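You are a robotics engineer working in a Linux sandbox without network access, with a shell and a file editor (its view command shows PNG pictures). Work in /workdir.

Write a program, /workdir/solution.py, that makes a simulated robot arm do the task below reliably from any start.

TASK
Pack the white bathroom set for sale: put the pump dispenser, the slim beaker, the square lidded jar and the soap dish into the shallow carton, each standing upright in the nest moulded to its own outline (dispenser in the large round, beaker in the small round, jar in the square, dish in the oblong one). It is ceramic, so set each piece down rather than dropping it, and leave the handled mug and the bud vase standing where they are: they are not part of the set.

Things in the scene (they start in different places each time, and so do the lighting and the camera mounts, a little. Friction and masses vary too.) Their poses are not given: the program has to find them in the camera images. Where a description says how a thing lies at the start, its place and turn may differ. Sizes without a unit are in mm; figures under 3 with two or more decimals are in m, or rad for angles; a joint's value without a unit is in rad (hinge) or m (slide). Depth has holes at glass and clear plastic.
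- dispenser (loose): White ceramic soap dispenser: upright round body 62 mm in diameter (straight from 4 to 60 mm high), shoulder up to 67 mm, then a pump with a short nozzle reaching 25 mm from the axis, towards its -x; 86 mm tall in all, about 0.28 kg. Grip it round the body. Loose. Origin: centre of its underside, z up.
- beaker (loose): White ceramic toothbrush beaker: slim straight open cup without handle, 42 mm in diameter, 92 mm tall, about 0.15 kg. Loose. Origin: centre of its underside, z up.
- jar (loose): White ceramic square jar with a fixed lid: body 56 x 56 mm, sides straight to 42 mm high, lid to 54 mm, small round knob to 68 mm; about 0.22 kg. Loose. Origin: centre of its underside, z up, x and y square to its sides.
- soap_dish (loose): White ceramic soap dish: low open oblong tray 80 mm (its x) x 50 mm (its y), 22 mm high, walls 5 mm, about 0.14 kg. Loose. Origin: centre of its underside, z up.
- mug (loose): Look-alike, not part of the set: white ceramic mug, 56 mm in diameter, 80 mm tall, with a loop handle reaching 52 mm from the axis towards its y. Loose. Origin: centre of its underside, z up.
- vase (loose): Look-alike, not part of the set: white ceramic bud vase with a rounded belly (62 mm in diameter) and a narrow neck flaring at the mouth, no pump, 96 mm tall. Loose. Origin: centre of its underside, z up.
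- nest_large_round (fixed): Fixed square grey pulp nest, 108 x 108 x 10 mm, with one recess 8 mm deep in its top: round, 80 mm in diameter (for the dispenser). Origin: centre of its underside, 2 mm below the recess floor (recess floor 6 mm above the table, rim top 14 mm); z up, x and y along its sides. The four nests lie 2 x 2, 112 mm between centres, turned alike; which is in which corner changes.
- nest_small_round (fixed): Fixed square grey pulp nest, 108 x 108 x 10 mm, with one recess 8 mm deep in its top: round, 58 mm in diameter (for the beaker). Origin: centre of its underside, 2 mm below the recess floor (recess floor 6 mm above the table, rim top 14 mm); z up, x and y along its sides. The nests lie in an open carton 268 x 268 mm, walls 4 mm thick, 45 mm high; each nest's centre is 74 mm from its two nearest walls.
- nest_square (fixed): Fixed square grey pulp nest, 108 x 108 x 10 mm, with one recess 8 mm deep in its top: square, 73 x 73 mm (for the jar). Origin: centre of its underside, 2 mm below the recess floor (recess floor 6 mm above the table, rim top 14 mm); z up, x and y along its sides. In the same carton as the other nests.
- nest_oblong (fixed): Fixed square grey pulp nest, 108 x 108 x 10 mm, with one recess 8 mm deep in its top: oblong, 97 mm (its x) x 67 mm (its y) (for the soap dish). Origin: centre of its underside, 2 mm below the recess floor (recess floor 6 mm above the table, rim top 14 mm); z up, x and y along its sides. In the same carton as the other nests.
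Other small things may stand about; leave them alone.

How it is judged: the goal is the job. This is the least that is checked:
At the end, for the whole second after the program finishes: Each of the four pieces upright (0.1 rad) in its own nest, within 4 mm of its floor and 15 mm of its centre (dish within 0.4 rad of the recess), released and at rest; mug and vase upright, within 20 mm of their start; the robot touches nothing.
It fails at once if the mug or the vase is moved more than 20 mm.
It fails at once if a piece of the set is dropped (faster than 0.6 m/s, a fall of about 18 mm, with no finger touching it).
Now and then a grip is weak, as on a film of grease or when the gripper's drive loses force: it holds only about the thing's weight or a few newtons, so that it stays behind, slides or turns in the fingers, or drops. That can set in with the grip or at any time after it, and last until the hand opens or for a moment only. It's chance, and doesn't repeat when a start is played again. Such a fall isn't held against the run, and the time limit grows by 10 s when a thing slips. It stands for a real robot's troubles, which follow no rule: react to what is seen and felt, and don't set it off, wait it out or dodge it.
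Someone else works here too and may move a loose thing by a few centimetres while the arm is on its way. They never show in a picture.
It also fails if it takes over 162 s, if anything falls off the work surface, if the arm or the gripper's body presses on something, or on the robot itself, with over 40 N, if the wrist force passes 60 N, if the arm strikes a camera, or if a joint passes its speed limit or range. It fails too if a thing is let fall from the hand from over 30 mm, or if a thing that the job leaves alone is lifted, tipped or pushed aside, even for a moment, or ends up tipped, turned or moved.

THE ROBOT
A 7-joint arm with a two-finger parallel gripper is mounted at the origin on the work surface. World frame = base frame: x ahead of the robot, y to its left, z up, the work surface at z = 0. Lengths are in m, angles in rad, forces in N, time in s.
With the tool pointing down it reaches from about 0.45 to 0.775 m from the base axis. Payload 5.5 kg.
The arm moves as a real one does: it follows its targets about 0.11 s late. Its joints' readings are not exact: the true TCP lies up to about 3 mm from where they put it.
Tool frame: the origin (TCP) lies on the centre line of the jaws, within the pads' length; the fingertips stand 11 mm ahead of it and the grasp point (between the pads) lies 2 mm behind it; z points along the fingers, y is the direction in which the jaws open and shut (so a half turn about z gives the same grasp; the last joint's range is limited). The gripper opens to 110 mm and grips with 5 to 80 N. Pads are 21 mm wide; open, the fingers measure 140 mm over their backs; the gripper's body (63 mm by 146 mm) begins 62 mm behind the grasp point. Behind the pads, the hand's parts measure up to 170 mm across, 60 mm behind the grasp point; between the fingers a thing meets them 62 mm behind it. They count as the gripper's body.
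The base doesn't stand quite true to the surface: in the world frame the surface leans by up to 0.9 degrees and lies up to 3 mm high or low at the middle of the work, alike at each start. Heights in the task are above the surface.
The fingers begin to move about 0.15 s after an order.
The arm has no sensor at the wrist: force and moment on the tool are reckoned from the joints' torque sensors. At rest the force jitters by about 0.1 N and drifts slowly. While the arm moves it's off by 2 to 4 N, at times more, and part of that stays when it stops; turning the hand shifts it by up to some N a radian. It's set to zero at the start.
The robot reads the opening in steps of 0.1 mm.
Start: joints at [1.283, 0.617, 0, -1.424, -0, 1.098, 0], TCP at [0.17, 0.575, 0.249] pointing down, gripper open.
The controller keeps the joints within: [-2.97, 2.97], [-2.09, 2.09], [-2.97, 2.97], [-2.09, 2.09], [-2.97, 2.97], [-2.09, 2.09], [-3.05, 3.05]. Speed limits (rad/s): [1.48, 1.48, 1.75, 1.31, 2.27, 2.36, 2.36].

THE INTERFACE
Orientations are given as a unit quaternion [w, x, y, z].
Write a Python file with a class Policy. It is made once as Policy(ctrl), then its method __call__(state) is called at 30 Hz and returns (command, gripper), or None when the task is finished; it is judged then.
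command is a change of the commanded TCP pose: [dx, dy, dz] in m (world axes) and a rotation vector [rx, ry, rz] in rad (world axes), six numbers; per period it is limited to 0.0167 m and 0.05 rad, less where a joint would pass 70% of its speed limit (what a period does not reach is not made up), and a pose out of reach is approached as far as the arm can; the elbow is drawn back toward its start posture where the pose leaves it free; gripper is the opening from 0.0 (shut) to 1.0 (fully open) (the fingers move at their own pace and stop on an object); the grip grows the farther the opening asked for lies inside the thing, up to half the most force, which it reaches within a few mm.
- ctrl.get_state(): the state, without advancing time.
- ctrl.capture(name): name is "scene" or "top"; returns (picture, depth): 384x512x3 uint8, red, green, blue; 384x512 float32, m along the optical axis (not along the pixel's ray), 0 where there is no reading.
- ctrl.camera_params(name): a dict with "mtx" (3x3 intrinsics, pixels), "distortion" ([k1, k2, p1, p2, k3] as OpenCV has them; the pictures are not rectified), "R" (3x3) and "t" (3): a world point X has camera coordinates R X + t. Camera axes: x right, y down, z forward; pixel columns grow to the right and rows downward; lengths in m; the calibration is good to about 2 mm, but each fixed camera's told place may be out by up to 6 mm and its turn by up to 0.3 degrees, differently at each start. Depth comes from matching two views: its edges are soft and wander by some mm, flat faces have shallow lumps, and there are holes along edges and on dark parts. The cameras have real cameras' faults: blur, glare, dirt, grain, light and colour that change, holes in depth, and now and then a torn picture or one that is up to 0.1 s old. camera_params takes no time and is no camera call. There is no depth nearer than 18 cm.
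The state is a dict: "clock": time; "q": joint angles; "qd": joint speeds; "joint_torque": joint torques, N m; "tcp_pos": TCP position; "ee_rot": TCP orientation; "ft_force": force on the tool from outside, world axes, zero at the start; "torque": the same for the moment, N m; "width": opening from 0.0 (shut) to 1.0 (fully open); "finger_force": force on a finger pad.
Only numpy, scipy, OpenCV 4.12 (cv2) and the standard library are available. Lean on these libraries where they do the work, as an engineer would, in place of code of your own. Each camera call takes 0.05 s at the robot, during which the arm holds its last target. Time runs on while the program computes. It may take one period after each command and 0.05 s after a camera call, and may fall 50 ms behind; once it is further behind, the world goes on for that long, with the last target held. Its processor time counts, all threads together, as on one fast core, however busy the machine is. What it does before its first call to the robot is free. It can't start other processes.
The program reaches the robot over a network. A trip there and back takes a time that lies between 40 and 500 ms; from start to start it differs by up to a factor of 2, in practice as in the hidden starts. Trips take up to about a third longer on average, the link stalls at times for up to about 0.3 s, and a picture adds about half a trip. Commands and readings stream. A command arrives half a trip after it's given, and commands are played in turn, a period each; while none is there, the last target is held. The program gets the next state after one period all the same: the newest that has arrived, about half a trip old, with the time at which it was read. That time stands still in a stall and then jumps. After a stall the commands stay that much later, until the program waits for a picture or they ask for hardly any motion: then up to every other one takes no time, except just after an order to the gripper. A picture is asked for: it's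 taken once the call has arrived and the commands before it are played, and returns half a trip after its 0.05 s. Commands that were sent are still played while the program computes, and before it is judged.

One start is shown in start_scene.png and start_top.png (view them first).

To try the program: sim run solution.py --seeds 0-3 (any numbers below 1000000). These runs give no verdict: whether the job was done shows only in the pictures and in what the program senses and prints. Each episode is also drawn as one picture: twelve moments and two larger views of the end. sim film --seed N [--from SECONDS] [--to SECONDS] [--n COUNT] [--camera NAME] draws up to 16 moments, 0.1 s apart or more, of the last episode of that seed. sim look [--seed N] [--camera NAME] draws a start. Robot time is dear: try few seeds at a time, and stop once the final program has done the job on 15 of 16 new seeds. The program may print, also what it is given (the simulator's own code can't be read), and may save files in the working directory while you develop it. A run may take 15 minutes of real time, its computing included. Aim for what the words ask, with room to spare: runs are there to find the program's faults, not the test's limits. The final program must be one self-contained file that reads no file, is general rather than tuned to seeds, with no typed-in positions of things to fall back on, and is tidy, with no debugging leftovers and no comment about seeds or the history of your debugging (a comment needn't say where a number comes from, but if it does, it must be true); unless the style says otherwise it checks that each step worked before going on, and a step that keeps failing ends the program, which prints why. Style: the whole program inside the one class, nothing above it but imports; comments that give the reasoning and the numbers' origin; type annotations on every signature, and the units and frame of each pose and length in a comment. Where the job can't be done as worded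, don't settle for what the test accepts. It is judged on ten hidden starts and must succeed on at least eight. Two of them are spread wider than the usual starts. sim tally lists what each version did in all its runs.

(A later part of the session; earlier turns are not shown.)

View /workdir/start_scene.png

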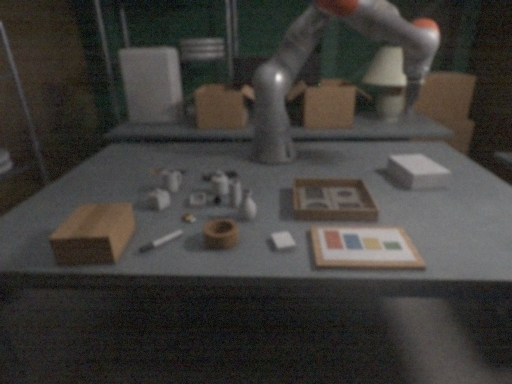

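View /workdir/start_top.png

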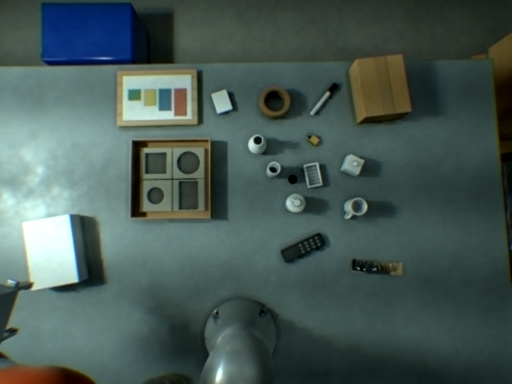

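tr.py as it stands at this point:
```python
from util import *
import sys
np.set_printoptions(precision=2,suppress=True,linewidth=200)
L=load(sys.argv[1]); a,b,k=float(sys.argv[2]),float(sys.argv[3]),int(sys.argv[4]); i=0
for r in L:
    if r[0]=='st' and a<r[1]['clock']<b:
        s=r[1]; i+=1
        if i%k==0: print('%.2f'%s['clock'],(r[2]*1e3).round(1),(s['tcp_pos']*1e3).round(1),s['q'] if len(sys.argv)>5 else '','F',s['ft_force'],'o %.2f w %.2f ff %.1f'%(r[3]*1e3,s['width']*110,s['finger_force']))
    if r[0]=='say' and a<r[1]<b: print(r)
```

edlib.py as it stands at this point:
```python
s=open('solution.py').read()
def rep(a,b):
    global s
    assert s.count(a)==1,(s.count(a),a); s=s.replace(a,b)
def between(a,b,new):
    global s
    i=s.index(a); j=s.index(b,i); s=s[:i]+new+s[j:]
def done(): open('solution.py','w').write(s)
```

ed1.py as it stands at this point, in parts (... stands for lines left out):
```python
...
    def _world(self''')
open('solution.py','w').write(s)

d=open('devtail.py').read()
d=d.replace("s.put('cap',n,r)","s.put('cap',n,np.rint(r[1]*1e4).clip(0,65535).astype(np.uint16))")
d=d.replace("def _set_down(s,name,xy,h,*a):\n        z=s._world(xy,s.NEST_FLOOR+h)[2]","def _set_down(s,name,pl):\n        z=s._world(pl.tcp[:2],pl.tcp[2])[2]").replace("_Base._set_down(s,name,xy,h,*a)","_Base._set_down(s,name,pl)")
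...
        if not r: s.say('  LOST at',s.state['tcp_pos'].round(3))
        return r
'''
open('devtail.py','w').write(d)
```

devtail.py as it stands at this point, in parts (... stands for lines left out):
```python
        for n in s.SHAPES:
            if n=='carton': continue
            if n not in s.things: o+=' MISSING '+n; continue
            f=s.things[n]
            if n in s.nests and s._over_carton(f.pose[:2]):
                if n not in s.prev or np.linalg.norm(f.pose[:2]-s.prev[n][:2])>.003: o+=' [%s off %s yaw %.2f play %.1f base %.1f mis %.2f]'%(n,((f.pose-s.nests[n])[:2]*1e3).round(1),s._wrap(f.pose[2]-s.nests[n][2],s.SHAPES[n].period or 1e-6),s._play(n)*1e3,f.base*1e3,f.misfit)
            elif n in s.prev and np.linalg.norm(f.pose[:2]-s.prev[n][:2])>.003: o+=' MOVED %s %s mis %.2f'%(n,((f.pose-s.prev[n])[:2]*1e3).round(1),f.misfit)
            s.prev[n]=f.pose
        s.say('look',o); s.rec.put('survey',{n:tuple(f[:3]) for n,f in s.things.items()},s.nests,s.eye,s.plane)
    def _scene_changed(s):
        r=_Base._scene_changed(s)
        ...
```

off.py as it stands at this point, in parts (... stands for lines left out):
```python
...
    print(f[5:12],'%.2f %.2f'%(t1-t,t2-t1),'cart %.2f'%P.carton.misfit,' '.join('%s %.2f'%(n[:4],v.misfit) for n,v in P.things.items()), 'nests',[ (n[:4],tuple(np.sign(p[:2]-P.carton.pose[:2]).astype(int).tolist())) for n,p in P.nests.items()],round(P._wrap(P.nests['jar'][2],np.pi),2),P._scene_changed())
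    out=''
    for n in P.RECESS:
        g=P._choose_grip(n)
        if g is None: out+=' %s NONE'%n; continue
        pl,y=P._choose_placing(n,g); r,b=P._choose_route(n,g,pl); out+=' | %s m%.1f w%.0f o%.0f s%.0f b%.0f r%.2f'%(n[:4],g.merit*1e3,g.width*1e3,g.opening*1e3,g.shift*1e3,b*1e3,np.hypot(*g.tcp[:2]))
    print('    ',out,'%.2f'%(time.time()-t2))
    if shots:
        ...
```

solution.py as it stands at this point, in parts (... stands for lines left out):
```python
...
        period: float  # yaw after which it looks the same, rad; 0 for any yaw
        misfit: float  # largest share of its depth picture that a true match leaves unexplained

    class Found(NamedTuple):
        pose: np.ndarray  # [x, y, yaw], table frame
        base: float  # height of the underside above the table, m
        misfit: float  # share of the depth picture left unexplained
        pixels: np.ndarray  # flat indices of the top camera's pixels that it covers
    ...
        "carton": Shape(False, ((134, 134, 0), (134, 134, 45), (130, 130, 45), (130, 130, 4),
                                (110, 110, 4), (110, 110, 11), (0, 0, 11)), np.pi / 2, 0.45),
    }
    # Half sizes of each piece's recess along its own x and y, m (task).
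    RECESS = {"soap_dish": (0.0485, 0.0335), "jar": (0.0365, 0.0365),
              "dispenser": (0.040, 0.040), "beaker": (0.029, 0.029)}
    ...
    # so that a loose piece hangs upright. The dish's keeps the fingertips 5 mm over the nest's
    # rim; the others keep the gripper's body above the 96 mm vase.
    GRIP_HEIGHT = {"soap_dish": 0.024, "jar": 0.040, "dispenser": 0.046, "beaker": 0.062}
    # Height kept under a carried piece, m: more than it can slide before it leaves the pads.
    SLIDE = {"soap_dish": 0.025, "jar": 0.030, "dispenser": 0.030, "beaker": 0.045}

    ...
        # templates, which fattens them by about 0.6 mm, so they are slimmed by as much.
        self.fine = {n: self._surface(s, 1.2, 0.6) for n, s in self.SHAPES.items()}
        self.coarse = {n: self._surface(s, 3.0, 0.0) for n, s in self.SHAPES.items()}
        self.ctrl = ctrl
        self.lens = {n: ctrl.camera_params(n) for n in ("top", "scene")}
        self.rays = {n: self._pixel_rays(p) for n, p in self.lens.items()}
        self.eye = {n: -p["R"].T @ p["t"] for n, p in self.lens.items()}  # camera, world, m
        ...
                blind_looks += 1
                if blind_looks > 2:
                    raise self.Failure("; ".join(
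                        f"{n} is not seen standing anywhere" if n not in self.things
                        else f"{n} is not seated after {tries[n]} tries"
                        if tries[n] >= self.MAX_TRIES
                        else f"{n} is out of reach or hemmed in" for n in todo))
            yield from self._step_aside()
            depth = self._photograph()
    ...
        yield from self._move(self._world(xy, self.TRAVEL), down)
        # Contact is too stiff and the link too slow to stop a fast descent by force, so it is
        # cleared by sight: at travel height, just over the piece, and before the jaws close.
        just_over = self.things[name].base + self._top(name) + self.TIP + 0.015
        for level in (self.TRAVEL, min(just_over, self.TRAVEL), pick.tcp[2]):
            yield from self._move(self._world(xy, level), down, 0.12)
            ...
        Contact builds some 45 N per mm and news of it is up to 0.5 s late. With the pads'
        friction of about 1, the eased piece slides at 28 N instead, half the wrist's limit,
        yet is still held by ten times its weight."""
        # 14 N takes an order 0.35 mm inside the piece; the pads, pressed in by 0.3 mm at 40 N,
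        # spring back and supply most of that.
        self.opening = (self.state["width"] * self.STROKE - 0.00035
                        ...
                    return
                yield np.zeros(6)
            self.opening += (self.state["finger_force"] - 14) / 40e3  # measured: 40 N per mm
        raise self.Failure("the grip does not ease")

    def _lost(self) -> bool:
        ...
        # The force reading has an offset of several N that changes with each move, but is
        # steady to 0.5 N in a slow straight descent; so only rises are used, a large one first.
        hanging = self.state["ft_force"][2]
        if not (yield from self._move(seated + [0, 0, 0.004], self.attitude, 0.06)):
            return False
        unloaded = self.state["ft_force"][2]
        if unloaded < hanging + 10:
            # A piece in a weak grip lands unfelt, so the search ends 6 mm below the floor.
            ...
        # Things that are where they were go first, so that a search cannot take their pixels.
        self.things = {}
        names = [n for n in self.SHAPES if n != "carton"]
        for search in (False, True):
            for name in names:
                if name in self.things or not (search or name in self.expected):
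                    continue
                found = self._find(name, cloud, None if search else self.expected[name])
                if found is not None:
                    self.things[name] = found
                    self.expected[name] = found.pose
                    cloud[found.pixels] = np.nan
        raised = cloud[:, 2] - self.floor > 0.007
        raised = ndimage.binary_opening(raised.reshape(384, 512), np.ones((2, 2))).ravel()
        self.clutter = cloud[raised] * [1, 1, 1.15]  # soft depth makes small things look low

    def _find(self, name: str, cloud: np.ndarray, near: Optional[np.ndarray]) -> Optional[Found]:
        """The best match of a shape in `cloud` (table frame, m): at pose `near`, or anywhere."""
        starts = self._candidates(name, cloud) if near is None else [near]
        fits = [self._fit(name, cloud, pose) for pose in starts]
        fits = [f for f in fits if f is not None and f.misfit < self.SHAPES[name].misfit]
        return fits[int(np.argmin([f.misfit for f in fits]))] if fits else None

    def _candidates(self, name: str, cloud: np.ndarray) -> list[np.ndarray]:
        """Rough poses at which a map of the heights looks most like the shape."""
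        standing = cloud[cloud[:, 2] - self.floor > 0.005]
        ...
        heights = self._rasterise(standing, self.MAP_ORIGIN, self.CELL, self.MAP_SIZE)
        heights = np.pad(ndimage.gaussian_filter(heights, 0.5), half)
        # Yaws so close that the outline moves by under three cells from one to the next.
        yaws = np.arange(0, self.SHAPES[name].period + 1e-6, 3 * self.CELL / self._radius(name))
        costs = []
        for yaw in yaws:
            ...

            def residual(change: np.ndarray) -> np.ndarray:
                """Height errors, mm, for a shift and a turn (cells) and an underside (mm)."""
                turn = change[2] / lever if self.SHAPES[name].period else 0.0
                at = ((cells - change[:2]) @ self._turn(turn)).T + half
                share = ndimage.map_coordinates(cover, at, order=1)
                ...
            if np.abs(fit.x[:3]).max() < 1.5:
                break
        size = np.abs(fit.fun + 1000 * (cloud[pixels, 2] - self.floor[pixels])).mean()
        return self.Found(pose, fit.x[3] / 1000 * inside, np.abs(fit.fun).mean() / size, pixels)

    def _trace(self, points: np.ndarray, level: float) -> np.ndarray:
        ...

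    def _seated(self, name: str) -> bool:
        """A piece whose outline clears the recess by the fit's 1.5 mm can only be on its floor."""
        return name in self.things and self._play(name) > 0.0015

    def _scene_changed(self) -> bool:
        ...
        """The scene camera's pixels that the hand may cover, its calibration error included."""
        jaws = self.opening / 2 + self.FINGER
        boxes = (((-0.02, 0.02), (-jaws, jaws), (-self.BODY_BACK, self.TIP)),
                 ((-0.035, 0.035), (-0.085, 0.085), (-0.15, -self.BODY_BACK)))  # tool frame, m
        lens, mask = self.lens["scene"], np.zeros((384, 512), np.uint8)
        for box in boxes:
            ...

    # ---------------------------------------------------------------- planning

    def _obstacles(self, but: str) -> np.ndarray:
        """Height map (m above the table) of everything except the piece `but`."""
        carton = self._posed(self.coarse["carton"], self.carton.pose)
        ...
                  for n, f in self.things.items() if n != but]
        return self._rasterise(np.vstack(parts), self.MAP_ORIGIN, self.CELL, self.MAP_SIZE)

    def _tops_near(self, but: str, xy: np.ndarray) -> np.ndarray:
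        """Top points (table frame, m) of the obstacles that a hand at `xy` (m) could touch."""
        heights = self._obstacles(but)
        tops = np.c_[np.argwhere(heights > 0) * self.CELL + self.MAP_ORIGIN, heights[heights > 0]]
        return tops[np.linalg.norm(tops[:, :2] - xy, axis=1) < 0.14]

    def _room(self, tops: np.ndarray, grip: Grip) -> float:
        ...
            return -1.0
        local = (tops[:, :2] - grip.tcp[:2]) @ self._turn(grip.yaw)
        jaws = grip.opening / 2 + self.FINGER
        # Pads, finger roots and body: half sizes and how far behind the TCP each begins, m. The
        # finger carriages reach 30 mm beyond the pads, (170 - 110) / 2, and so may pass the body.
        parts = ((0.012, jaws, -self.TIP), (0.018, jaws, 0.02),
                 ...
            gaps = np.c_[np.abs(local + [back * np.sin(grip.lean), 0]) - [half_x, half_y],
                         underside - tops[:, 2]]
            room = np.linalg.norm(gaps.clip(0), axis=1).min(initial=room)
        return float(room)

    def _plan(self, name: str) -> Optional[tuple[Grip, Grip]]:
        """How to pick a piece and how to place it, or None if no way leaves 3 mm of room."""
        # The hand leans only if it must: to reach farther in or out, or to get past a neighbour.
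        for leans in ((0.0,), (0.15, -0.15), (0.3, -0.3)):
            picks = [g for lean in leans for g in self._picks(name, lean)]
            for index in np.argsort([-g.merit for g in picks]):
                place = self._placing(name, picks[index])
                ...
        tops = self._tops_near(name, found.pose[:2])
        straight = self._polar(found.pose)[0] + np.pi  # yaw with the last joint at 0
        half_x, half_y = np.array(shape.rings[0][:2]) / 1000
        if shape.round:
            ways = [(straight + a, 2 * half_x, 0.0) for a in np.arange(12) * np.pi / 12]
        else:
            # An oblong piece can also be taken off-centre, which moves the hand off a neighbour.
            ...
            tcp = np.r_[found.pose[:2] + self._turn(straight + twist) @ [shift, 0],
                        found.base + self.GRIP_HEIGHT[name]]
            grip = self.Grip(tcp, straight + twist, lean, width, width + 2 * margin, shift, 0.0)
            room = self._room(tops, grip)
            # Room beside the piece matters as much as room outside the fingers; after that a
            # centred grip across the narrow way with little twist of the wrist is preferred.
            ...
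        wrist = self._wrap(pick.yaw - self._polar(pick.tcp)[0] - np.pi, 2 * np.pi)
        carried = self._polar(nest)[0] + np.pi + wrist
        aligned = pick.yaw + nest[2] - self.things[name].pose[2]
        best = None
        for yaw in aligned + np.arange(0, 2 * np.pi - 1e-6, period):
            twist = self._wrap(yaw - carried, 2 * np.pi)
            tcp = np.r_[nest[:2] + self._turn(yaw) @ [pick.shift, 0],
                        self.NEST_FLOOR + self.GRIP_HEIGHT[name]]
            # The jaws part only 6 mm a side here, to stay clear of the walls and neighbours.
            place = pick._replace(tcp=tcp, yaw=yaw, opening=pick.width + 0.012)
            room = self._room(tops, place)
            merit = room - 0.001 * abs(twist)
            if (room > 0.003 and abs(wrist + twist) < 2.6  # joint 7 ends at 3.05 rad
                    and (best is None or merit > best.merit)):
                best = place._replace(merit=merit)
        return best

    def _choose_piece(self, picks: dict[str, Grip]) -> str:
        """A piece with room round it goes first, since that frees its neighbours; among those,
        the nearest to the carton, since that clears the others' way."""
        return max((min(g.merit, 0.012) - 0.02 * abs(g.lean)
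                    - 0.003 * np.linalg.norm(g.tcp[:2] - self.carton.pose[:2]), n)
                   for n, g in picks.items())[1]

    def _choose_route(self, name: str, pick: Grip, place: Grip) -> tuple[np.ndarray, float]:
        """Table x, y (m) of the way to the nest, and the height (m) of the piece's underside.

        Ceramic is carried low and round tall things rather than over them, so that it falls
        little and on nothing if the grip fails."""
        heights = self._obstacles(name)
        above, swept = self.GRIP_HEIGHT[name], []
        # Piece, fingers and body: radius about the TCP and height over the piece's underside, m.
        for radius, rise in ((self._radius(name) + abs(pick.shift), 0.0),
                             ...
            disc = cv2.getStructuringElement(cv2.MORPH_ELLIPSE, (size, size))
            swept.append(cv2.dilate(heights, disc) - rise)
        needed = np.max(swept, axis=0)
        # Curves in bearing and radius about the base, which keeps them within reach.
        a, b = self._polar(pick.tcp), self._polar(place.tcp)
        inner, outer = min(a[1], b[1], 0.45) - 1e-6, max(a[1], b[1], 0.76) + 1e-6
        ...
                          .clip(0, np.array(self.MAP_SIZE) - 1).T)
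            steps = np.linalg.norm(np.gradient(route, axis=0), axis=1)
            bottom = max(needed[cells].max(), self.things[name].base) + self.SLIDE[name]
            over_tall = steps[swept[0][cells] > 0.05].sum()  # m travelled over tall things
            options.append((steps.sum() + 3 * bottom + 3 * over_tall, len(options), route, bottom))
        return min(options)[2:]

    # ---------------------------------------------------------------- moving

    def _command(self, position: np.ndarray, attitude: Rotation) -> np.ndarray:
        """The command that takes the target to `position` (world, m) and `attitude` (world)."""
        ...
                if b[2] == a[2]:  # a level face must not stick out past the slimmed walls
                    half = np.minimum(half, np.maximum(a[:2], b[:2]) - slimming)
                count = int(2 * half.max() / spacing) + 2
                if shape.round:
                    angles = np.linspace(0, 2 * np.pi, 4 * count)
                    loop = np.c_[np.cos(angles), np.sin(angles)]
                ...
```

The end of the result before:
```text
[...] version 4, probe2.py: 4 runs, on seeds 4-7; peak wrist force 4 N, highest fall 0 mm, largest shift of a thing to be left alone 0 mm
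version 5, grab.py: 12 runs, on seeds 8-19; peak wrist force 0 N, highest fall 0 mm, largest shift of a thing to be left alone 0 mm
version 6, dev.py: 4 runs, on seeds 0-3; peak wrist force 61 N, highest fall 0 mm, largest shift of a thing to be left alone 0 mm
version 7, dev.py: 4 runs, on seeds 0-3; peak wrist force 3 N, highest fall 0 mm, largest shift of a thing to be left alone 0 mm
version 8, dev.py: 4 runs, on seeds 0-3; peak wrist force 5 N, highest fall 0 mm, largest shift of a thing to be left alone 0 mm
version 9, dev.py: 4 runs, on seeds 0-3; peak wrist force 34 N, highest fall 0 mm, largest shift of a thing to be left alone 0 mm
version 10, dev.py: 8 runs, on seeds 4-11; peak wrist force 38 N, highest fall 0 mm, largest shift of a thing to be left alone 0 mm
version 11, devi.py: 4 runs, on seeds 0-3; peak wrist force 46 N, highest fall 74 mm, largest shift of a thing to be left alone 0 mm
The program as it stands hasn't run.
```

```bash
cd /workdir; python3 tr.py 156648 14.2 19.5 4 | cut -c1-140; echo; python3 tr.py 527417 50.2 57 5| cut -c1-140; echo; python3 tr.py 632697 48.8 53 4| cut -c1-140
```

```text
14.32 [501.  164.7 154.2] [520.2 141.2 153.8]  F [-2.88  4.02 -1.72] o 39.50 w 40.57 ff 40.0
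14.46 [501.  164.7 154.2] [505.7 159.1 154.1]  F [-2.71  1.65 -2.28] o 39.50 w 40.57 ff 19.6
14.59 [501.  164.7 153.7] [501.4 164.3 154.2]  F [-0.95  0.17 -1.7 ] o 39.50 w 40.57 ff 19.4
14.72 [501.  164.7 146.8] [501.  164.6 154.1]  F [-0.72  0.11 -1.6 ] o 39.50 w 40.57 ff 19.4
14.87 [501.  164.7 133.5] [501.  164.6 154.1]  F [-0.68  0.04 -1.48] o 39.50 w 40.57 ff 19.4
14.99 [501.  164.7 124.7] [501.1 164.7 151.9]  F [-0.97  0.62 -0.7 ] o 39.50 w 40.57 ff 19.4
15.12 [501.  164.7 123.2] [501.1 164.7 142.8]  F [-0.34  0.61 -1.26] o 39.50 w 40.57 ff 19.4
15.25 [501.  164.7 123.2] [501.  164.6 131.3]  F [-1.07  0.97 -1.96] o 39.50 w 40.57 ff 19.4
15.39 [501.  164.7 123.2] [500.9 164.6 124.1]  F [-0.8   0.64 -2.18] o 40.36 w 40.57 ff 19.4
15.53 [501.  164.7 123.2] [500.9 164.6 123.2]  F [-0.66  0.64 -1.54] o 40.36 w 40.57 ff 19.4
15.66 [501.  164.7 123.2] [501.  164.6 123.1]  F [-0.65  0.53 -1.56] o 40.36 w 40.57 ff 19.4
15.79 [501.  164.7 123. ] [501.  164.6 123.1]  F [-0.68  0.61 -1.46] o 40.36 w 40.71 ff 13.8
15.93 [501.  164.7 119.9] [501.  164.6 123.1]  F [-0.66  0.56 -1.57] o 40.36 w 40.71 ff 13.2
16.06 [501.  164.7 113.4] [501.  164.6 123.1]  F [-0.79  0.59 -1.37] o 40.36 w 40.71 ff 13.2
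16.19 [501.  164.7 105.5] [501.  164.7 122.1]  F [-0.93  0.37 -1.34] o 40.36 w 40.71 ff 13.2
16.32 [501.  164.7  97.7] [501.  164.7 118.1]  F [-0.4   0.51 -1.31] o 40.36 w 40.71 ff 13.2
16.46 [501.  164.7  89.9] [501.  164.7 111. ]  F [ 0.08  0.99 -1.51] o 40.36 w 40.71 ff 13.2
16.59 [501.  164.7  82. ] [501.  164.7 103.2]  F [-0.16  0.59 -1.44] o 40.36 w 40.71 ff 13.2
16.72 [501.  164.7  76.4] [501.  164.7  95.9]  F [-0.59  0.91 -0.76] o 40.36 w 40.71 ff 13.2
16.84 [501.  164.7  74.2] [501.  164.7  88.5]  F [-0.5   0.26  0.1 ] o 40.36 w 40.71 ff 13.2
16.99 [501.  164.7  74.2] [500.9 164.6  80.2]  F [-0.44 -0.23 -0.07] o 40.36 w 40.71 ff 13.2
17.11 [501.  164.7  74.2] [500.9 164.6  76. ]  F [-0.9   0.28 -0.54] o 40.36 w 40.71 ff 13.2
17.26 [501.  164.7  73.8] [500.9 164.6  74.2]  F [-1.19  0.21 -0.22] o 40.36 w 40.71 ff 13.2
17.39 [501.  164.7  73.4] [501.  164.6  74.1]  F [-1.22  0.09 -0.07] o 40.36 w 40.71 ff 13.2
17.53 [501.  164.7  73. ] [501.  164.7  73.7]  F [-1.27  0.18 -0.23] o 40.36 w 40.71 ff 13.2
17.67 [501.  164.7  72.6] [501.  164.6  73.3]  F [-1.19  0.15 -0.29] o 40.36 w 40.71 ff 13.2
17.79 [501.  164.7  72.2] [501.  164.7  72.9]  F [-1.11  0.18 -0.41] o 40.36 w 40.71 ff 13.2
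17.93 [501.  164.7  71.8] [501.  164.6  72.5]  F [-1.11 -0.   -0.49] o 40.36 w 40.71 ff 13.2
18.06 [501.  164.7  71.4] [501.  164.6  72.1]  F [-1.18  0.07 -0.42] o 40.36 w 40.71 ff 13.2
18.18 [501.  164.7  71. ] [501.  164.6  71.8]  F [-1.31  0.02 -0.51] o 40.36 w 40.71 ff 13.2
18.32 [501.  164.7  70.6] [501.  164.6  71.3]  F [-1.18  0.19 -0.47] o 40.36 w 40.71 ff 13.2
18.46 [501.  164.7  70.2] [501.  164.6  70.9]  F [-1.3   0.14 -0.46] o 40.36 w 40.71 ff 13.2
18.58 [501.  164.7  69.8] [501.  164.6  70.6]  F [-1.35  0.07 -0.64] o 40.36 w 40.71 ff 13.2
18.73 [501.  164.7  69.4] [501.  164.7  70.1]  F [-1.47 -0.03 -0.63] o 40.36 w 40.71 ff 13.2
18.86 [501.  164.7  69. ] [501.  164.6  69.7]  F [-1.59 -0.04 -0.63] o 40.36 w 40.71 ff 13.2
18.98 [501.  164.7  68.6] [501.  164.6  69.4]  F [-1.81 -0.09 -0.55] o 40.36 w 40.71 ff 13.2
19.12 [501.  164.7  68.2] [501.  164.6  69. ]  F [-1.67 -0.15 -0.48] o 40.36 w 40.71 ff 13.2
('say', 19.225, ' set beaker dz -2.2 dF 9.9 Ff 13.2 took 4.6 True')
19.26 [501.  164.7  68. ] [501.  164.6  68.7]  F [-4.52 -1.   11.91] o 54.00 w 40.71 ff 13.2
19.39 [501.  164.7  68. ] [501.  164.7  68.6]  F [-8.25 -2.03 27.84] o 54.00 w 40.71 ff 13.3

50.36 [ 590.2 -383.5   47.1] [ 590.1 -383.5   36. ]  F [-7.53 -0.44 -3.85] o 53.50 w 55.55 ff 39.8
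50.52 [ 590.2 -383.5   69.4] [ 590.  -383.4   41.5]  F [-7.63  0.1  -4.71] o 53.50 w 55.55 ff 40.0
50.69 [ 590.2 -383.5   93.3] [ 590.1 -383.5   60.7]  F [-7.38  1.   -3.81] o 53.50 w 55.55 ff 40.0
50.85 [ 590.2 -383.5  117.2] [ 590.2 -383.5   83.2]  F [-8.97  0.26 -4.13] o 53.50 w 55.55 ff 40.0
51.02 [ 590.2 -383.5  137.9] [ 590.2 -383.5  107.1]  F [-6.88 -0.52 -3.99] o 53.50 w 55.55 ff 40.0
51.18 [ 590.2 -383.5  145.9] [ 590.2 -383.6  130. ]  F [-7.87 -0.8  -3.12] o 53.50 w 55.55 ff 40.0
51.36 [ 593.6 -367.2  146.1] [ 590.3 -383.6  143.8]  F [-7.37 -1.75 -2.96] o 53.50 w 55.55 ff 40.0
51.52 [ 601.  -324.6  146.4] [ 591.6 -376.2  145.8]  F [-8.23 -3.58 -4.01] o 53.50 w 55.55 ff 40.0
51.69 [ 606.4 -274.9  146.9] [ 598.2 -341.8  146.1]  F [-6.77 -3.16 -2.8 ] o 53.50 w 55.55 ff 40.0
51.85 [ 608.4 -225.   147.3] [ 604.5 -295.7  146.6]  F [-7.35 -0.93 -3.97] o 53.50 w 55.55 ff 40.0
52.02 [ 607.2 -175.1  147.7] [ 608.  -245.9  147.1]  F [-6.01 -2.31 -2.44] o 53.50 w 55.55 ff 40.0
52.18 [ 602.7 -125.3  148.1] [ 608.2 -195.9  147.5]  F [-5.7  -1.57 -2.79] o 53.50 w 55.55 ff 40.0
52.35 [595.1 -75.9 148.5] [ 605.  -146.1  147.9]  F [-6.59 -2.57 -2.45] o 53.50 w 55.55 ff 40.0
52.52 [584.4 -27.1 148.9] [598.7 -96.5 148.3]  F [-5.71 -2.8  -4.59] o 53.50 w 55.55 ff 40.0
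52.67 [571.1  21.  149.3] [589.8 -49.9 148.7]  F [-6.8  -2.84 -1.88] o 53.50 w 55.55 ff 40.0
52.85 [555.6  68.5 149.6] [577.    1.  149.1]  F [-5.18 -1.91 -4.51] o 53.50 w 55.55 ff 40.0
53.02 [538.6 115.5 150. ] [562.4  48.8 149.4]  F [-5.38 -3.96 -3.42] o 53.50 w 55.55 ff 40.0
53.18 [521.5 162.5 150.3] [546.   96.  149.8]  F [-4.58 -3.74 -4.59] o 53.50 w 55.55 ff 40.0
53.35 [506.5 210.1 150.7] [528.8 142.9 150.1]  F [-3.71 -3.73 -4.48] o 53.50 w 55.55 ff 40.0
53.52 [498.9 248.2 151. ] [512.7 190.1 150.5]  F [-4.88 -4.14 -3.77] o 53.50 w 55.55 ff 40.0
53.68 [497.8 259.3 151. ] [501.5 234.3 150.8]  F [-3.88 -1.95 -3.25] o 53.50 w 55.55 ff 40.0
53.85 [497.8 259.3 151. ] [498.  256.6 151. ]  F [-2.63 -0.73 -3.44] o 53.50 w 55.55 ff 40.0
54.02 [497.8 259.3 145.8] [497.7 259.2 151. ]  F [-2.95 -3.28 -3.33] o 53.50 w 55.55 ff 40.0
54.18 [497.8 259.3 127.5] [497.8 259.3 148.9]  F [-3.63 -2.85 -1.72] o 53.50 w 55.55 ff 40.0
54.35 [497.8 259.3 103.9] [497.9 259.3 136. ]  F [-3.57 -1.8  -1.59] o 53.50 w 55.55 ff 40.0
54.52 [497.8 259.3  88.2] [497.8 259.3 112.5]  F [-2.33 -2.39 -2.82] o 53.50 w 55.55 ff 40.0
54.67 [497.8 259.3  85. ] [497.7 259.2  95.3]  F [-3.18 -3.32 -3.17] o 53.50 w 55.55 ff 40.0
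54.84 [497.8 259.3  85. ] [497.6 259.2  85.7]  F [-3.07 -3.58 -3.09] o 55.50 w 55.55 ff 40.0
55.02 [497.8 259.3  85. ] [497.7 259.2  85. ]  F [-2.98 -3.39 -2.62] o 55.50 w 55.55 ff 40.0
55.18 [497.8 259.3  84.4] [497.7 259.2  85. ]  F [-2.93 -3.42 -2.5 ] o 55.50 w 55.69 ff 8.4
55.36 [497.8 259.3  79.2] [497.8 259.2  84.8]  F [-2.84 -3.41 -2.2 ] o 55.50 w 55.69 ff 8.4
55.52 [497.8 259.3  69.9] [497.8 259.3  81.7]  F [-2.5  -3.14 -1.71] o 55.50 w 55.69 ff 8.4
55.69 [497.8 259.3  60.5] [497.8 259.2  73.3]  F [-2.66 -2.58 -2.41] o 55.50 w 55.69 ff 8.4
55.85 [497.8 259.3  53.1] [497.7 259.2  64.4]  F [-2.75 -2.8  -2.72] o 55.50 w 55.69 ff 8.4
56.02 [497.8 259.3  51. ] [497.7 259.2  55.8]  F [-3.12 -2.88 -2.88] o 55.50 w 55.69 ff 8.4
56.18 [497.8 259.3  50.8] [497.7 259.2  51.5]  F [-2.79 -2.91 -3.19] o 55.50 w 55.69 ff 8.4
56.34 [497.8 259.3  50.3] [497.7 259.2  51. ]  F [-2.76 -3.   -2.66] o 55.50 w 55.69 ff 8.4
56.52 [497.8 259.3  49.8] [497.7 259.2  50.5]  F [-2.69 -3.   -2.89] o 55.50 w 55.69 ff 8.4
56.67 [497.8 259.3  49.3] [497.7 259.2  50. ]  F [-2.98 -3.03 -2.84] o 55.50 w 55.69 ff 8.4
('say', 56.7833, ' set jar dz 2.1 dF 6.2 Ff 8.3 took 2.9 True')
56.85 [497.8 259.3  49.1] [497.9 259.2  49.7]  F [-3.94 -4.92  7.18] o 68.00 w 55.69 ff 8.3

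48.92 [ 605.6 -114.8  150.4] [ 564.  -180.8  149.8]  F [  7.13 -10.79  -2.49] o 39.50 w 41.70 ff 40.0
49.06 [621.7 -78.5 150.8] [ 586.7 -148.2  150.1]  F [  6.67 -10.75  -2.  ] o 39.50 w 41.28 ff 40.0
49.18 [634.4 -40.8 151.1] [ 605.  -115.7  150.3]  F [  5.71 -10.05  -1.15] o 39.50 w 41.28 ff 40.0
49.31 [643.4  -2.  151.5] [620.3 -81.7 150.7]  F [ 7.43 -9.46 -1.47] o 39.50 w 41.28 ff 40.0
49.46 [648.9  37.4 151.9] [634.6 -39.3 151.1]  F [ 7.25 -9.   -2.64] o 39.50 w 41.28 ff 40.0
49.60 [650.7  77.1 152.2] [644.    1.9 151.4]  F [ 7.67 -8.21 -2.9 ] o 39.50 w 41.28 ff 40.0
49.72 [649.  116.9 152.6] [648.6  36.4 151.8]  F [ 8.   -7.74 -2.18] o 39.50 w 41.28 ff 40.0
49.87 [643.7 156.3 153. ] [650.6  81.1 152.2]  F [ 8.09 -8.9  -2.25] o 39.50 w 41.28 ff 40.0
49.99 [635.  195.1 153.3] [648.7 118.4 152.5]  F [ 7.53 -6.6  -1.5 ] o 39.50 w 41.28 ff 40.0
50.12 [622.8 233.  153.7] [643.3 157.8 152.9]  F [ 7.71 -6.75 -2.57] o 39.50 w 41.28 ff 40.0
50.26 [607.3 269.6 154. ] [634.4 196.5 153.3]  F [ 7.03 -5.42 -1.96] o 39.50 w 41.28 ff 40.0
50.38 [588.7 304.8 154.4] [623.9 229.7 153.6]  F [ 7.71 -4.91 -2.24] o 39.50 w 41.28 ff 40.0
50.52 [567.  338.1 154.7] [606.6 271.  154. ]  F [ 5.94 -4.53 -3.9 ] o 39.50 w 41.28 ff 40.0
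50.67 [549.5 360.9 154.9] [586.5 308.2 154.3]  F [ 6.59 -3.78 -1.44] o 39.50 w 41.28 ff 40.0
50.73 [542.4 369.4 155. ] [575.9 324.9 154.5]  F [ 6.18 -4.02 -2.49] o 39.50 w 41.28 ff 40.0
50.92 [542.4 369.4 155. ] [551.4 358.6 154.8]  F [ 2.6  -0.76 -2.59] o 39.50 w 41.28 ff 40.0
51.06 [542.4 369.4 155. ] [546.7 364.2 154.9]  F [ 4.91 -4.57 -2.53] o 39.50 w 41.28 ff 40.0
51.18 [542.4 369.4 154.5] [542.7 369.  154.9]  F [ 3.88 -3.73 -2.62] o 39.50 w 41.28 ff 40.0
51.33 [542.4 369.4 147.6] [542.4 369.4 154.9]  F [ 4.61 -4.07 -2.69] o 39.50 w 41.28 ff 40.0
51.46 [542.4 369.4 134.3] [542.4 369.4 154.9]  F [ 4.58 -4.07 -2.74] o 39.50 w 41.28 ff 40.0
51.59 [542.4 369.4 125.5] [542.4 369.4 153. ]  F [ 5.27 -3.86 -1.15] o 39.50 w 41.28 ff 40.0
51.73 [542.4 369.4 124. ] [542.5 369.5 144.4]  F [ 5.13 -4.51 -1.66] o 39.50 w 41.28 ff 40.0
51.85 [542.4 369.4 124. ] [542.4 369.4 132.7]  F [ 5.59 -4.5  -3.16] o 39.50 w 41.28 ff 40.0
51.99 [542.4 369.4 124. ] [542.3 369.3 125.1]  F [ 4.5  -4.37 -3.52] o 39.50 w 41.28 ff 40.0
52.11 [542.4 369.4 124. ] [542.3 369.4 124. ]  F [ 4.46 -4.52 -3.13] o 41.23 w 41.28 ff 40.0
52.26 [542.4 369.4 124. ] [542.4 369.4 123.9]  F [ 4.53 -4.67 -3.26] o 41.23 w 41.28 ff 40.0
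52.39 [542.4 369.4 124. ] [542.4 369.4 123.9]  F [ 4.52 -4.66 -3.15] o 41.23 w 41.28 ff 40.0
52.52 [542.4 369.4 123.3] [542.4 369.4 123.9]  F [ 4.55 -4.58 -3.16] o 41.23 w 41.56 ff 17.4
52.65 [542.4 369.4 119.4] [542.4 369.4 123.9]  F [ 4.59 -4.59 -3.17] o 41.23 w 41.56 ff 17.2
52.79 [542.4 369.4 112.2] [542.4 369.4 123.9]  F [ 4.61 -4.61 -3.08] o 41.23 w 41.56 ff 17.2
52.92 [542.4 369.4 104.4] [542.4 369.4 122.4]  F [ 4.71 -4.8  -2.54] o 41.23 w 41.56 ff 17.2
```

```bash
cd /workdir; cp solution.py v11.py; python3 - <<'E'
from edlib import *
rep('''    class Found(NamedTuple):
''','''    class Found(NamedTuple):
        model: str  # key of the shape that matched: the thing's name, or that plus LYING
''')
rep('''    # Half sizes of each piece's recess''','''    # The tall pieces may topple when a grip fails. A lying piece's x runs from foot to top, and
    # its origin is on the table, under the point of its axis at which it is gripped.
    LYING, TOPPLES, LYING_MISFIT = " lying", ("beaker", "dispenser", "jar"), 0.25
    # Half sizes of each piece's recess''')
rep('''        self.ctrl = ctrl
''','''        self.shapes = dict(self.SHAPES)
        for name in self.TOPPLES:
            shape = self.SHAPES[name]
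            self.shapes[name + self.LYING] = shape._replace(period=2 * np.pi,
                                                            misfit=self.LYING_MISFIT)
            for models in (self.fine, self.coarse):
                x, y, z = models[name].T
                models[name + self.LYING] = np.c_[z - self.GRIP_HEIGHT[name], y,
                                                  shape.rings[0][0] / 1000 - x]
        self.ctrl = ctrl
''')
s_=None
import edlib
edlib.s=edlib.s.replace("self.SHAPES[name].period + 1e-6","self.shapes[name].period + 1e-6").replace("self.SHAPES[name].misfit","self.shapes[name].misfit").replace("if self.SHAPES[name].period else 0.0","if self.shapes[name].period else 0.0")
rep('''                    self.things[name] = found
                    self.expected[name] = found.pose
                    cloud[found.pixels] = np.nan
''','''                    self.things[name] = found
                    self.expected[name] = found.pose
                    cloud[found.pixels] = np.nan
''')
between('''        for search in (False, True):''','''        raised = cloud''','''        searches = ([(n, n, pose) for n, pose in self.expected.items()]
                    + [(n, n, None) for n in names]
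                    + [(n, n + self.LYING, None) for n in self.TOPPLES])
        for name, model, near in searches:
            found = None if name in self.things else self._find(model, cloud, near)
            if found is not None:
                self.things[name] = found
                self.expected[name] = found.pose
                cloud[found.pixels] = np.nan
''')
rep('''        starts = self._candidates(name, cloud) if near is None else [near]
''','''        starts = self._candidates(name, cloud) if near is None else [near]
        if name.endswith(self.LYING):  # only the close fit can tell the foot from the top
            starts += [self._end_for_end(name, pose) for pose in starts]
''')
rep('''    def _candidates(''','''    def _end_for_end(self, name: str, pose: np.ndarray) -> np.ndarray:
        """The pose of a lying shape that covers the same place as `pose`, the other way round."""
        ends = self.coarse[name][:, 0].min() + self.coarse[name][:, 0].max()
        return pose + np.r_[self._turn(pose[2]) @ [ends, 0], np.pi]

    def _candidates(''')
rep("return self.Found(pose, fit.x[3] / 1000 * inside, np.abs(fit.fun).mean() / size, pixels)","misfit = np.abs(fit.fun).mean() / size\n        return self.Found(name, pose, fit.x[3] / 1000 * inside, misfit, pixels)")
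rep('''return name in self.things and self._play(name) > 0.0015''','''return name in self.things and not self._lying(name) and self._play(name) > 0.0015

    def _lying(self, name: str) -> bool:
        """Whether a found piece lies on its side."""
        return self.things[name].model != name''')
rep('''                 ((-0.035, 0.035), (-0.085, 0.085), (-0.15, -self.BODY_BACK)))  # tool frame, m''','''                 ((-0.035, 0.035), (-0.085, 0.085), (-0.14, -self.BODY_BACK)),
                 ((-0.055, 0.055), (-0.055, 0.055), (-0.22, -0.135)))  # tool frame, m''')
between("    def _obstacles(","    def _tops_near(",'''    def _obstacles(self, but: str, loose_only: bool = False) -> np.ndarray:
        """Height map (m above the table) of everything except the piece `but`; or only of the
        ceramics that are still standing about."""
        parts = [self._posed(self.coarse[f.model], f.pose) + [0, 0, f.base]
                 for n, f in self.things.items()
                 if n != but and not (loose_only and self._over_carton(f.pose[:2]))]
        if not loose_only:
            carton = self._posed(self.coarse["carton"], self.carton.pose)
            carton[:, 2] = carton[:, 2].clip(self.NEST_RIM - 1e-4)
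            parts += [carton, self.clutter]
        return self._rasterise(np.vstack(parts + [np.zeros((0, 3))]), self.MAP_ORIGIN, self.CELL,
                               self.MAP_SIZE)

''')
rep("axis=1) < 0.14]","axis=1) < (0.2 if self._lying(but) else 0.14)]")
between("        # Pads, finger roots and body:","        return float(room)",'''        # The finger carriages reach 30 mm beyond the pads, (170 - 110) / 2, so may pass the body.
        body = (self.BODY_HALF[0], max(self.BODY_HALF[1], grip.opening / 2 + 0.03))
        # Cross-sections of the pads, finger roots, body and flange: how far behind the TCP each
        # is and its half sizes, m. Upright, the first of each part stands for all of it.
        sections = [(-self.TIP, 0.012, jaws), (0.02, 0.018, jaws), (self.BODY_BACK, *body)]
        if grip.lean:
            sections += [(0.005, 0.012, jaws), (0.04, 0.018, jaws), (0.1, *body), (0.135, *body),
                         (0.135, 0.05, 0.05), (0.19, 0.05, 0.05)]
        sine, cosine, room = np.sin(grip.lean), np.cos(grip.lean), 0.015
        for back, half_x, half_y in sections:
            gaps = np.c_[np.abs(local + [back * sine, 0]) - [half_x * cosine, half_y],
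                         grip.tcp[2] + back * cosine - half_x * abs(sine) - tops[:, 2]]
            room = np.linalg.norm(gaps.clip(0), axis=1).min(initial=room)
''')
rep('''        for leans in ((0.0,), (0.15, -0.15), (0.3, -0.3)):
''','''        # A lying piece is taken with the hand leaning one way and set down with it leaning the
        # other, a quarter turn in all.
        upright = ((0.0,), (0.15, -0.15), (0.3, -0.3))
        for leans in ((np.pi / 4,), (0.65, 0.95)) if self._lying(name) else upright:
''')
between("        if shape.round:\n            ways =","            room = self._room(tops, grip)",'''        height = self.GRIP_HEIGHT[name]
        # Ways to grip: the tool's yaw, the piece's width between the pads, and the TCP's shift.
        if self._lying(name):
            ways, height = [(found.pose[2], 2 * half_y, 0.0)], half_x + self.OVER_AXIS
        elif shape.round:
            ways = [(straight + a, 2 * half_x, 0.0) for a in np.arange(12) * np.pi / 12]
        else:
            # An oblong piece can also be taken off-centre, which moves the hand off a neighbour.
            slack = half_x - half_y
            ways = [(found.pose[2], 2 * half_y, s) for s in {0.0, slack, -slack}]
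            ways.append((found.pose[2] + np.pi / 2, 2 * half_x, 0.0))
        picks = []
        for (way, width, shift), margin in itertools.product(ways, (0.012, 0.009, 0.006)):
            twist = self._wrap(way - straight, np.pi)
            yaw = straight + twist
            tcp = np.r_[found.pose[:2] + self._turn(yaw) @ [shift, 0], found.base + height]
            # On a lying piece the fingers point to its foot, whichever way round tool x is.
            sense = -np.sign(np.cos(yaw - way)) if self._lying(name) else 1.0
            grip = self.Grip(tcp, yaw, sense * lean, width, width + 2 * margin, shift, 0.0)
''')
rep('''        best = None
        for yaw in aligned''','''        lean, shift = pick.lean, pick.shift
        if self._lying(name):
            lean, shift = lean - np.sign(lean) * np.pi / 2, np.sign(lean) * self.OVER_AXIS
        best = None
        for yaw in aligned''')
rep("self._turn(yaw) @ [pick.shift, 0],","self._turn(yaw) @ [shift, 0],")
rep("pick._replace(tcp=tcp, yaw=yaw, opening","pick._replace(tcp=tcp, yaw=yaw, lean=lean, opening")
rep('''            merit = room - 0.001 * abs(twist)
''','''            # Fingers that point outwards bring the wrist near its singular pose.
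            outwards = max(0.0, np.sin(lean) * np.cos(yaw - self._polar(nest)[0]))
            merit = room - 0.001 * abs(twist) - 0.01 * outwards
''')
rep('''    # Height kept under''','''    OVER_AXIS = 0.003  # TCP above a lying piece's axis, m, to keep the fingertips off the table
    # Height kept under''')
between("    def _choose_piece(","    def _choose_route(",'''    def _choose_piece(self, picks: dict[str, Grip]) -> str:
        """A lying piece goes first, while the carton has room for the leaning hand. Next is a
        piece with room round it, since that frees its neighbours; among those, the nearest to
        the carton, since that clears the others' way."""
        return max((self._lying(n), min(g.merit, 0.012) - 0.02 * abs(g.lean)
                    - 0.003 * np.linalg.norm(g.tcp[:2] - self.carton.pose[:2]), n)
                   for n, g in picks.items())[2]

''')
between("        heights = self._obstacles(name)\n","        # Curves in bearing",'''        # 15 mm is left beside things, and 35 beside the ceramics, which someone may move.
        heights = np.maximum(self._widen(self._obstacles(name), 0.015),
                             self._widen(self._obstacles(name, loose_only=True), 0.035))
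        # Height that the underside needs at each place for the piece and for the fingers.
        below = self._widen(heights, self._radius(name) + abs(pick.shift))
        needed = np.maximum(below, self._widen(heights, pick.width / 2 + self.FINGER)
                            - (self.GRIP_HEIGHT[name] - self.TIP))
        if self._lying(name):  # it swings round on the way, so it goes over everything
            needed[:] = self.NEST_FLOOR + self._top("vase")
''')
between("            over_tall =","        return min(options)",'''            # A metre over a thing of the vase's height counts as four over the bare table.
            cost = steps @ (1 + 30 * below[cells]) + 3 * bottom
            options.append((cost, len(options), route, bottom))
''')
rep('''    # ---------------------------------------------------------------- moving
''','''    def _widen(self, heights: np.ndarray, radius: float) -> np.ndarray:
        """A height map (m) with everything in it grown sideways by `radius` (m)."""
        size = 2 * round(radius / self.CELL) + 1
        return cv2.dilate(heights, cv2.getStructuringElement(cv2.MORPH_ELLIPSE, (size, size)))

    # ---------------------------------------------------------------- moving
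''')
rep("just_over = self.things[name].base + self._top(name) + self.TIP + 0.015","found = self.things[name]\n        just_over = found.base + self._top(found.model) + self.TIP + 0.015")
between("        # 14 N takes an order","        raise self.Failure(\"the grip does not ease\")",'''        # A grip that has gone weak keeps what force it has, up to 20 N.
        force = self.state["finger_force"]
        wanted = 14.0 if force > self.FIRM else float(np.clip(force, 14.0, 20.0))
        # Measured: the force grows by 40 N per mm ordered inside the piece, and the pads, which
        # spring back as it falls, are pressed in by 0.3 mm at 40 N.
        self.opening = (self.state["width"] * self.STROKE - wanted / 40e3
                        + 0.0003 * max(force - wanted, 0.0) / 40)
        for _ in range(4):
            until = self.state["clock"] + 0.9
            while self.state["clock"] < until:
                if self.state["finger_force"] < wanted + 5:
                    return
                yield np.zeros(6)
            self.opening += (self.state["finger_force"] - wanted) / 40e3
''')
between("        if not (yield from self._move(seated + [0, 0, 0.004]","        unloaded = self",'''        if not (yield from self._move(seated + [0, 0, 0.004], self.attitude, 0.06, settle=False)):
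            return False
        until = self.state["clock"] + 1.2
        while self.state["tcp_pos"][2] > self.target[2] + 0.0005 and self.state["clock"] < until:
            yield np.zeros(6)
''')
rep('''f"{n} is not seen standing anywhere"''','''f"{n} is not seen standing or lying anywhere"''')
rep('''f"{n} is out of reach or hemmed in" for n in todo))''','''f"{n} or its nest is out of reach or blocked" for n in todo))''')
done()
d=open('devtail.py').read()
d=d.replace("f=s.things[n]\n","f=s.things[n]\n            if f.model!=n: o+=' LYING %s %s base %.1f mis %.2f'%(n,f.pose.round(3),f.base*1e3,f.misfit); s.prev[n]=f.pose; continue\n").replace("tuple(f[:3])","tuple(f[1:4])")
open('devtail.py','w').write(d)
E
cat > rep.py <<'E'
from off import *
import sys
def replay(i,show=None):
    L=load(i); par={r[1]:r[2] for r in L if r[0]=='par'}; st=[r for r in L if r[0]=='st'][0][1]
    c=Fake(par,st); P=solution.Policy(c); caps={'top':[],'scene':[]}; k=0
    for r in L:
        if r[0]=='cap': caps[r[1]].append((None,(r[2]*1e-4).astype(np.float32)))
        if r[0]=='survey':
            P.eye=r[3]; c.fr={'top':caps['top'][:4] if k==0 else caps['top'][-4:],'scene':caps['scene'][:3] if k==0 else caps['scene'][-3:]}; k+=1
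            t=time.time(); D=P._photograph(); P._survey(D); yield P,D,time.time()-t
if __name__=='__main__':
  for i in sys.argv[1:]:
    for P,D,t in replay(i):
        print(i,'%.2f'%t,' '.join('%s %.2f'%(f.model,f.misfit) for f in P.things.values()))
        cloud=P._cloud('top',D).reshape(-1,3)
        for n in P.RECESS:
            if n in P.things and P._lying(n):
                f=P.things[n]; o=P._fit(f.model,cloud,P._end_for_end(f.model,f.pose)); t=time.time(); pl=P._plan(n)
                print('    ',n,f.pose,f.base,'mis %.3f rev %.3f'%(f.misfit,o.misfit),pl and [(round(g.yaw,2),round(g.lean,2),round(g.merit*1e3,1)) for g in pl],'%.2f'%(time.time()-t))
E
OMP_NUM_THREADS=1 python3 rep.py 709903 632697; cp logs/709903.pkl logs/a709903.pkl; cp logs/632697.pkl logs/a632697.pkl
sed -i 's/g=P._choose_grip(n)/g=P._plan(n)/; s/pl,y=P._choose_placing(n,g);/g,pl=g;/' off.py; OMP_NUM_THREADS=1 python3 off.py | grep '|'
```

```text
709903 1.30 beaker 0.14 mug 0.20 vase 0.09 dispenser 0.10 jar 0.09 soap_dish 0.28
709903 0.18 beaker 0.14 mug 0.19 vase 0.08 dispenser 0.07 jar 0.09 soap_dish 0.27
709903 0.16 beaker 0.13 mug 0.22 vase 0.09 dispenser 0.08 jar 0.09 soap_dish 0.28
709903 0.26 beaker 0.18 mug 0.20 vase 0.08 dispenser 0.09 soap_dish 0.28 jar 0.12
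709903 0.76 mug 0.20 vase 0.09 dispenser 0.09 jar 0.12 soap_dish 0.26 beaker lying 0.13
     beaker [ 0.463 -0.1    3.839] -0.0 mis 0.134 rev 0.134 None 0.02
709903 1.35 mug 0.21 vase 0.08 jar 0.11 soap_dish 0.30 beaker lying 0.13 dispenser lying 0.09
     dispenser [ 0.55  -0.176  4.627] 0.0 mis 0.094 rev 0.183 [(np.float64(1.49), np.float64(0.79), np.float64(14.3)), (np.float64(1.88), np.float64(-0.79), np.float64(14.7))] 0.03
     beaker [ 0.463 -0.099  3.848] -0.0 mis 0.128 rev 0.129 None 0.02
709903 1.53 mug 0.20 vase 0.08 jar 0.11 soap_dish 0.24 beaker lying 0.13 dispenser lying 0.09
     dispenser [ 0.55  -0.177  4.618] 0.0 mis 0.091 rev 0.181 [(np.float64(1.48), np.float64(0.79), np.float64(8.9)), (np.float64(1.88), np.float64(-0.79), np.float64(14.7))] 0.03
     beaker [ 0.463 -0.1    3.858] -0.0 mis 0.126 rev 0.128 None 0.02
709903 1.33 mug 0.21 vase 0.08 jar 0.11 soap_dish 0.25 beaker lying 0.12 dispenser lying 0.10
     dispenser [ 0.55  -0.176  4.639] 0.0 mis 0.095 rev 0.178 [(np.float64(1.5), np.float64(0.79), np.float64(10.8)), (np.float64(1.88), np.float64(-0.79), np.float64(14.7))] 0.03
     beaker [ 0.464 -0.099  3.867] -0.0 mis 0.123 rev 0.124 None 0.02
709903 1.58 mug 0.21 vase 0.08 jar 0.12 soap_dish 0.31 beaker lying 0.11 dispenser lying 0.09
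     dispenser [ 0.55  -0.177  4.632] 0.0 mis 0.092 rev 0.179 [(np.float64(1.49), np.float64(0.79), np.float64(15.8)), (np.float64(1.88), np.float64(-0.79), np.float64(14.7))] 0.03
     beaker [ 0.464 -0.099  3.858] -0.0 mis 0.112 rev 0.115 None 0.02
709903 1.44 mug 0.20 vase 0.10 jar 0.11 soap_dish 0.33 beaker lying 0.12 dispenser lying 0.10
     dispenser [ 0.55  -0.176  4.607] 0.0 mis 0.096 rev 0.185 [(np.float64(1.47), np.float64(0.79), np.float64(8.4)), (np.float64(1.88), np.float64(-0.79), np.float64(14.7))] 0.03
     beaker [ 0.463 -0.099  3.858] -0.0 mis 0.125 rev 0.127 None 0.02
709903 1.34 mug 0.20 vase 0.09 jar 0.11 soap_dish 0.32 beaker lying 0.13 dispenser lying 0.10
     dispenser [ 0.55  -0.176  4.628] 0.0 mis 0.104 rev 0.186 [(np.float64(1.49), np.float64(0.79), np.float64(15.8)), (np.float64(1.88), np.float64(-0.79), np.float64(14.7))] 0.03
     beaker [ 0.464 -0.099  3.844] -0.0 mis 0.125 rev 0.127 None 0.02
632697 0.99 beaker 0.16 mug 0.20 vase 0.08 dispenser 0.08 jar 0.08 soap_dish 0.26
632697 0.29 beaker 0.16 mug 0.20 vase 0.06 dispenser 0.09 jar 0.08
632697 0.28 beaker 0.15 mug 0.21 vase 0.08 dispenser 0.08 jar 0.09 soap_dish 0.29
632697 0.59 mug 0.22 vase 0.07 dispenser 0.08 jar 0.08 soap_dish 0.26 beaker lying 0.10
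     beaker [0.544 0.316 7.789] 0.012661377506779675 mis 0.104 rev 0.106 [(np.float64(4.65), np.float64(0.79), np.float64(8.0)), (np.float64(5.47), np.float64(-0.79), np.float64(14.2))] 0.02
632697 0.65 mug 0.19 vase 0.07 jar 0.07 soap_dish 0.29 dispenser 0.12 beaker lying 0.11
     beaker [0.545 0.317 7.778] 0.012381525894548924 mis 0.106 rev 0.107 [(np.float64(4.64), np.float64(0.79), np.float64(7.6)), (np.float64(5.47), np.float64(-0.79), np.float64(14.2))] 0.03
632697 0.63 mug 0.19 vase 0.08 dispenser 0.09 jar 0.08 soap_dish 0.25 beaker lying 0.09
     beaker [0.543 0.285 4.646] 0.013298157210047665 mis 0.089 rev 0.090 [(np.float64(4.65), np.float64(-0.79), np.float64(6.0)), (np.float64(4.68), np.float64(0.79), np.float64(14.9))] 0.02
632697 0.59 mug 0.20 vase 0.07 dispenser 0.07 jar 0.08 soap_dish 0.30 beaker lying 0.10
     beaker [0.545 0.317 1.49 ] 0.012914597302832084 mis 0.096 rev 0.098 [(np.float64(4.63), np.float64(0.79), np.float64(8.3)), (np.float64(11.75), np.float64(-0.79), np.float64(14.2))] 0.03
632697 0.57 mug 0.20 vase 0.07 dispenser 0.08 jar 0.08 soap_dish 0.32 beaker lying 0.10
     beaker [0.545 0.317 7.779] 0.01264888578473894 mis 0.096 rev 0.099 [(np.float64(4.64), np.float64(0.79), np.float64(7.9)), (np.float64(5.47), np.float64(-0.79), np.float64(14.2))] 0.02
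      | soap m15.6 w50 o74 s0 b105 r0.56 | jar m16.3 w56 o80 s0 b122 r0.64 | disp m16.5 w62 o86 s0 b91 r0.61 | beak m16.1 w42 o66 s0 b90 r0.66 0.22
      | soap m16.0 w50 o74 s0 b92 r0.70 | jar m16.2 w56 o80 s0 b75 r0.49 | disp m16.5 w62 o86 s0 b98 r0.59 | beak m16.5 w42 o66 s0 b90 r0.64 0.14
      | soap m16.2 w50 o74 s0 b111 r0.49 | jar m16.1 w56 o80 s0 b88 r0.72 | disp m16.5 w62 o86 s0 b75 r0.45 | beak m16.5 w42 o66 s0 b90 r0.65 0.15
      | soap m14.5 w80 o104 s0 b105 r0.59 | jar m16.1 w56 o80 s0 b89 r0.67 | disp m16.5 w62 o86 s0 b98 r0.61 | beak m16.5 w42 o66 s0 b90 r0.54 0.13
      | soap m16.0 w50 o74 s0 b111 r0.55 | jar m16.2 w56 o80 s0 b75 r0.68 | disp m16.5 w62 o86 s0 b122 r0.49 | beak m16.5 w42 o66 s0 b90 r0.60 0.20
      | soap m16.3 w50 o74 s0 b117 r0.49 | jar m16.1 w56 o80 s0 b122 r0.57 | disp m16.5 w62 o86 s0 b91 r0.62 | beak m16.5 w42 o66 s0 b90 r0.46 0.20
      | soap m16.2 w50 o74 s0 b117 r0.62 | jar m16.2 w56 o80 s0 b75 r0.51 | disp m16.5 w62 o86 s0 b75 r0.49 | beak m16.5 w42 o66 s0 b90 r0.67 0.26
      | soap m15.8 w50 o74 s0 b70 r0.66 | jar m15.0 w56 o80 s0 b116 r0.47 | disp m16.1 w62 o86 s0 b110 r0.46 | beak m16.4 w42 o66 s0 b95 r0.61 0.20
      | soap m16.1 w50 o74 s0 b93 r0.58 | jar m16.4 w56 o80 s0 b75 r0.62 | disp m16.5 w62 o86 s0 b75 r0.43 | beak m16.5 w42 o66 s0 b99 r0.49 0.20
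      | soap m16.4 w50 o74 s0 b70 r0.64 | jar m16.3 w56 o80 s0 b92 r0.51 | disp m16.5 w62 o86 s0 b122 r0.53 | beak m16.4 w42 o66 s0 b110 r0.47 0.20
      | soap m16.0 w50 o74 s0 b117 r0.63 | jar m16.4 w56 o80 s0 b126 r0.59 | disp m16.5 w62 o86 s0 b126 r0.60 | beak m16.2 w42 o66 s0 b125 r0.50 0.20
      | soap m16.5 w50 o74 s0 b84 r0.70 | jar m16.0 w56 o80 s0 b97 r0.52 | disp m16.4 w62 o86 s0 b126 r0.47 | beak m16.5 w42 o66 s0 b104 r0.70 0.20
      | soap m16.3 w50 o74 s0 b70 r0.59 | jar m16.1 w56 o80 s0 b88 r0.70 | disp m16.5 w62 o86 s0 b110 r0.57 | beak m16.5 w42 o66 s0 b90 r0.50 0.14
      | soap m16.0 w50 o74 s0 b85 r0.68 | jar m16.3 w56 o80 s0 b122 r0.43 | disp m16.2 w62 o86 s0 b91 r0.63 | beak m16.5 w42 o66 s0 b97 r0.53 0.15
      | soap m16.4 w50 o74 s0 b70 r0.43 | jar m15.8 w56 o80 s0 b97 r0.58 | disp m16.5 w62 o86 s0 b75 r0.59 | beak m16.5 w42 o66 s0 b107 r0.70 0.14
      | soap m16.5 w50 o74 s0 b70 r0.44 | jar m16.5 w56 o80 s0 b75 r0.59 | disp m16.5 w62 o86 s0 b126 r0.56 | beak m16.5 w42 o66 s0 b90 r0.62 0.21
      | soap m16.4 w50 o74 s0 b70 r0.69 | jar m16.2 w56 o80 s0 b75 r0.47 | disp m16.5 w62 o86 s0 b75 r0.65 | beak m16.5 w42 o66 s0 b99 r0.54 0.21
      | soap m16.5 w50 o74 s0 b70 r0.72 | jar m16.3 w56 o80 s0 b75 r0.55 | disp m16.5 w62 o86 s0 b110 r0.58 | beak m16.5 w42 o66 s0 b90 r0.63 0.20
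      | soap m14.3 w80 o104 s0 b105 r0.56 | jar m16.4 w56 o80 s0 b122 r0.57 | disp m16.4 w62 o86 s0 b75 r0.47 | beak m16.5 w42 o66 s0 b104 r0.66 0.20
      | soap m16.1 w50 o74 s0 b117 r0.62 | jar m16.5 w56 o80 s0 b110 r0.65 | disp m16.2 w62 o86 s0 b91 r0.50 | beak m16.5 w42 o66 s0 b90 r0.67 0.13
```

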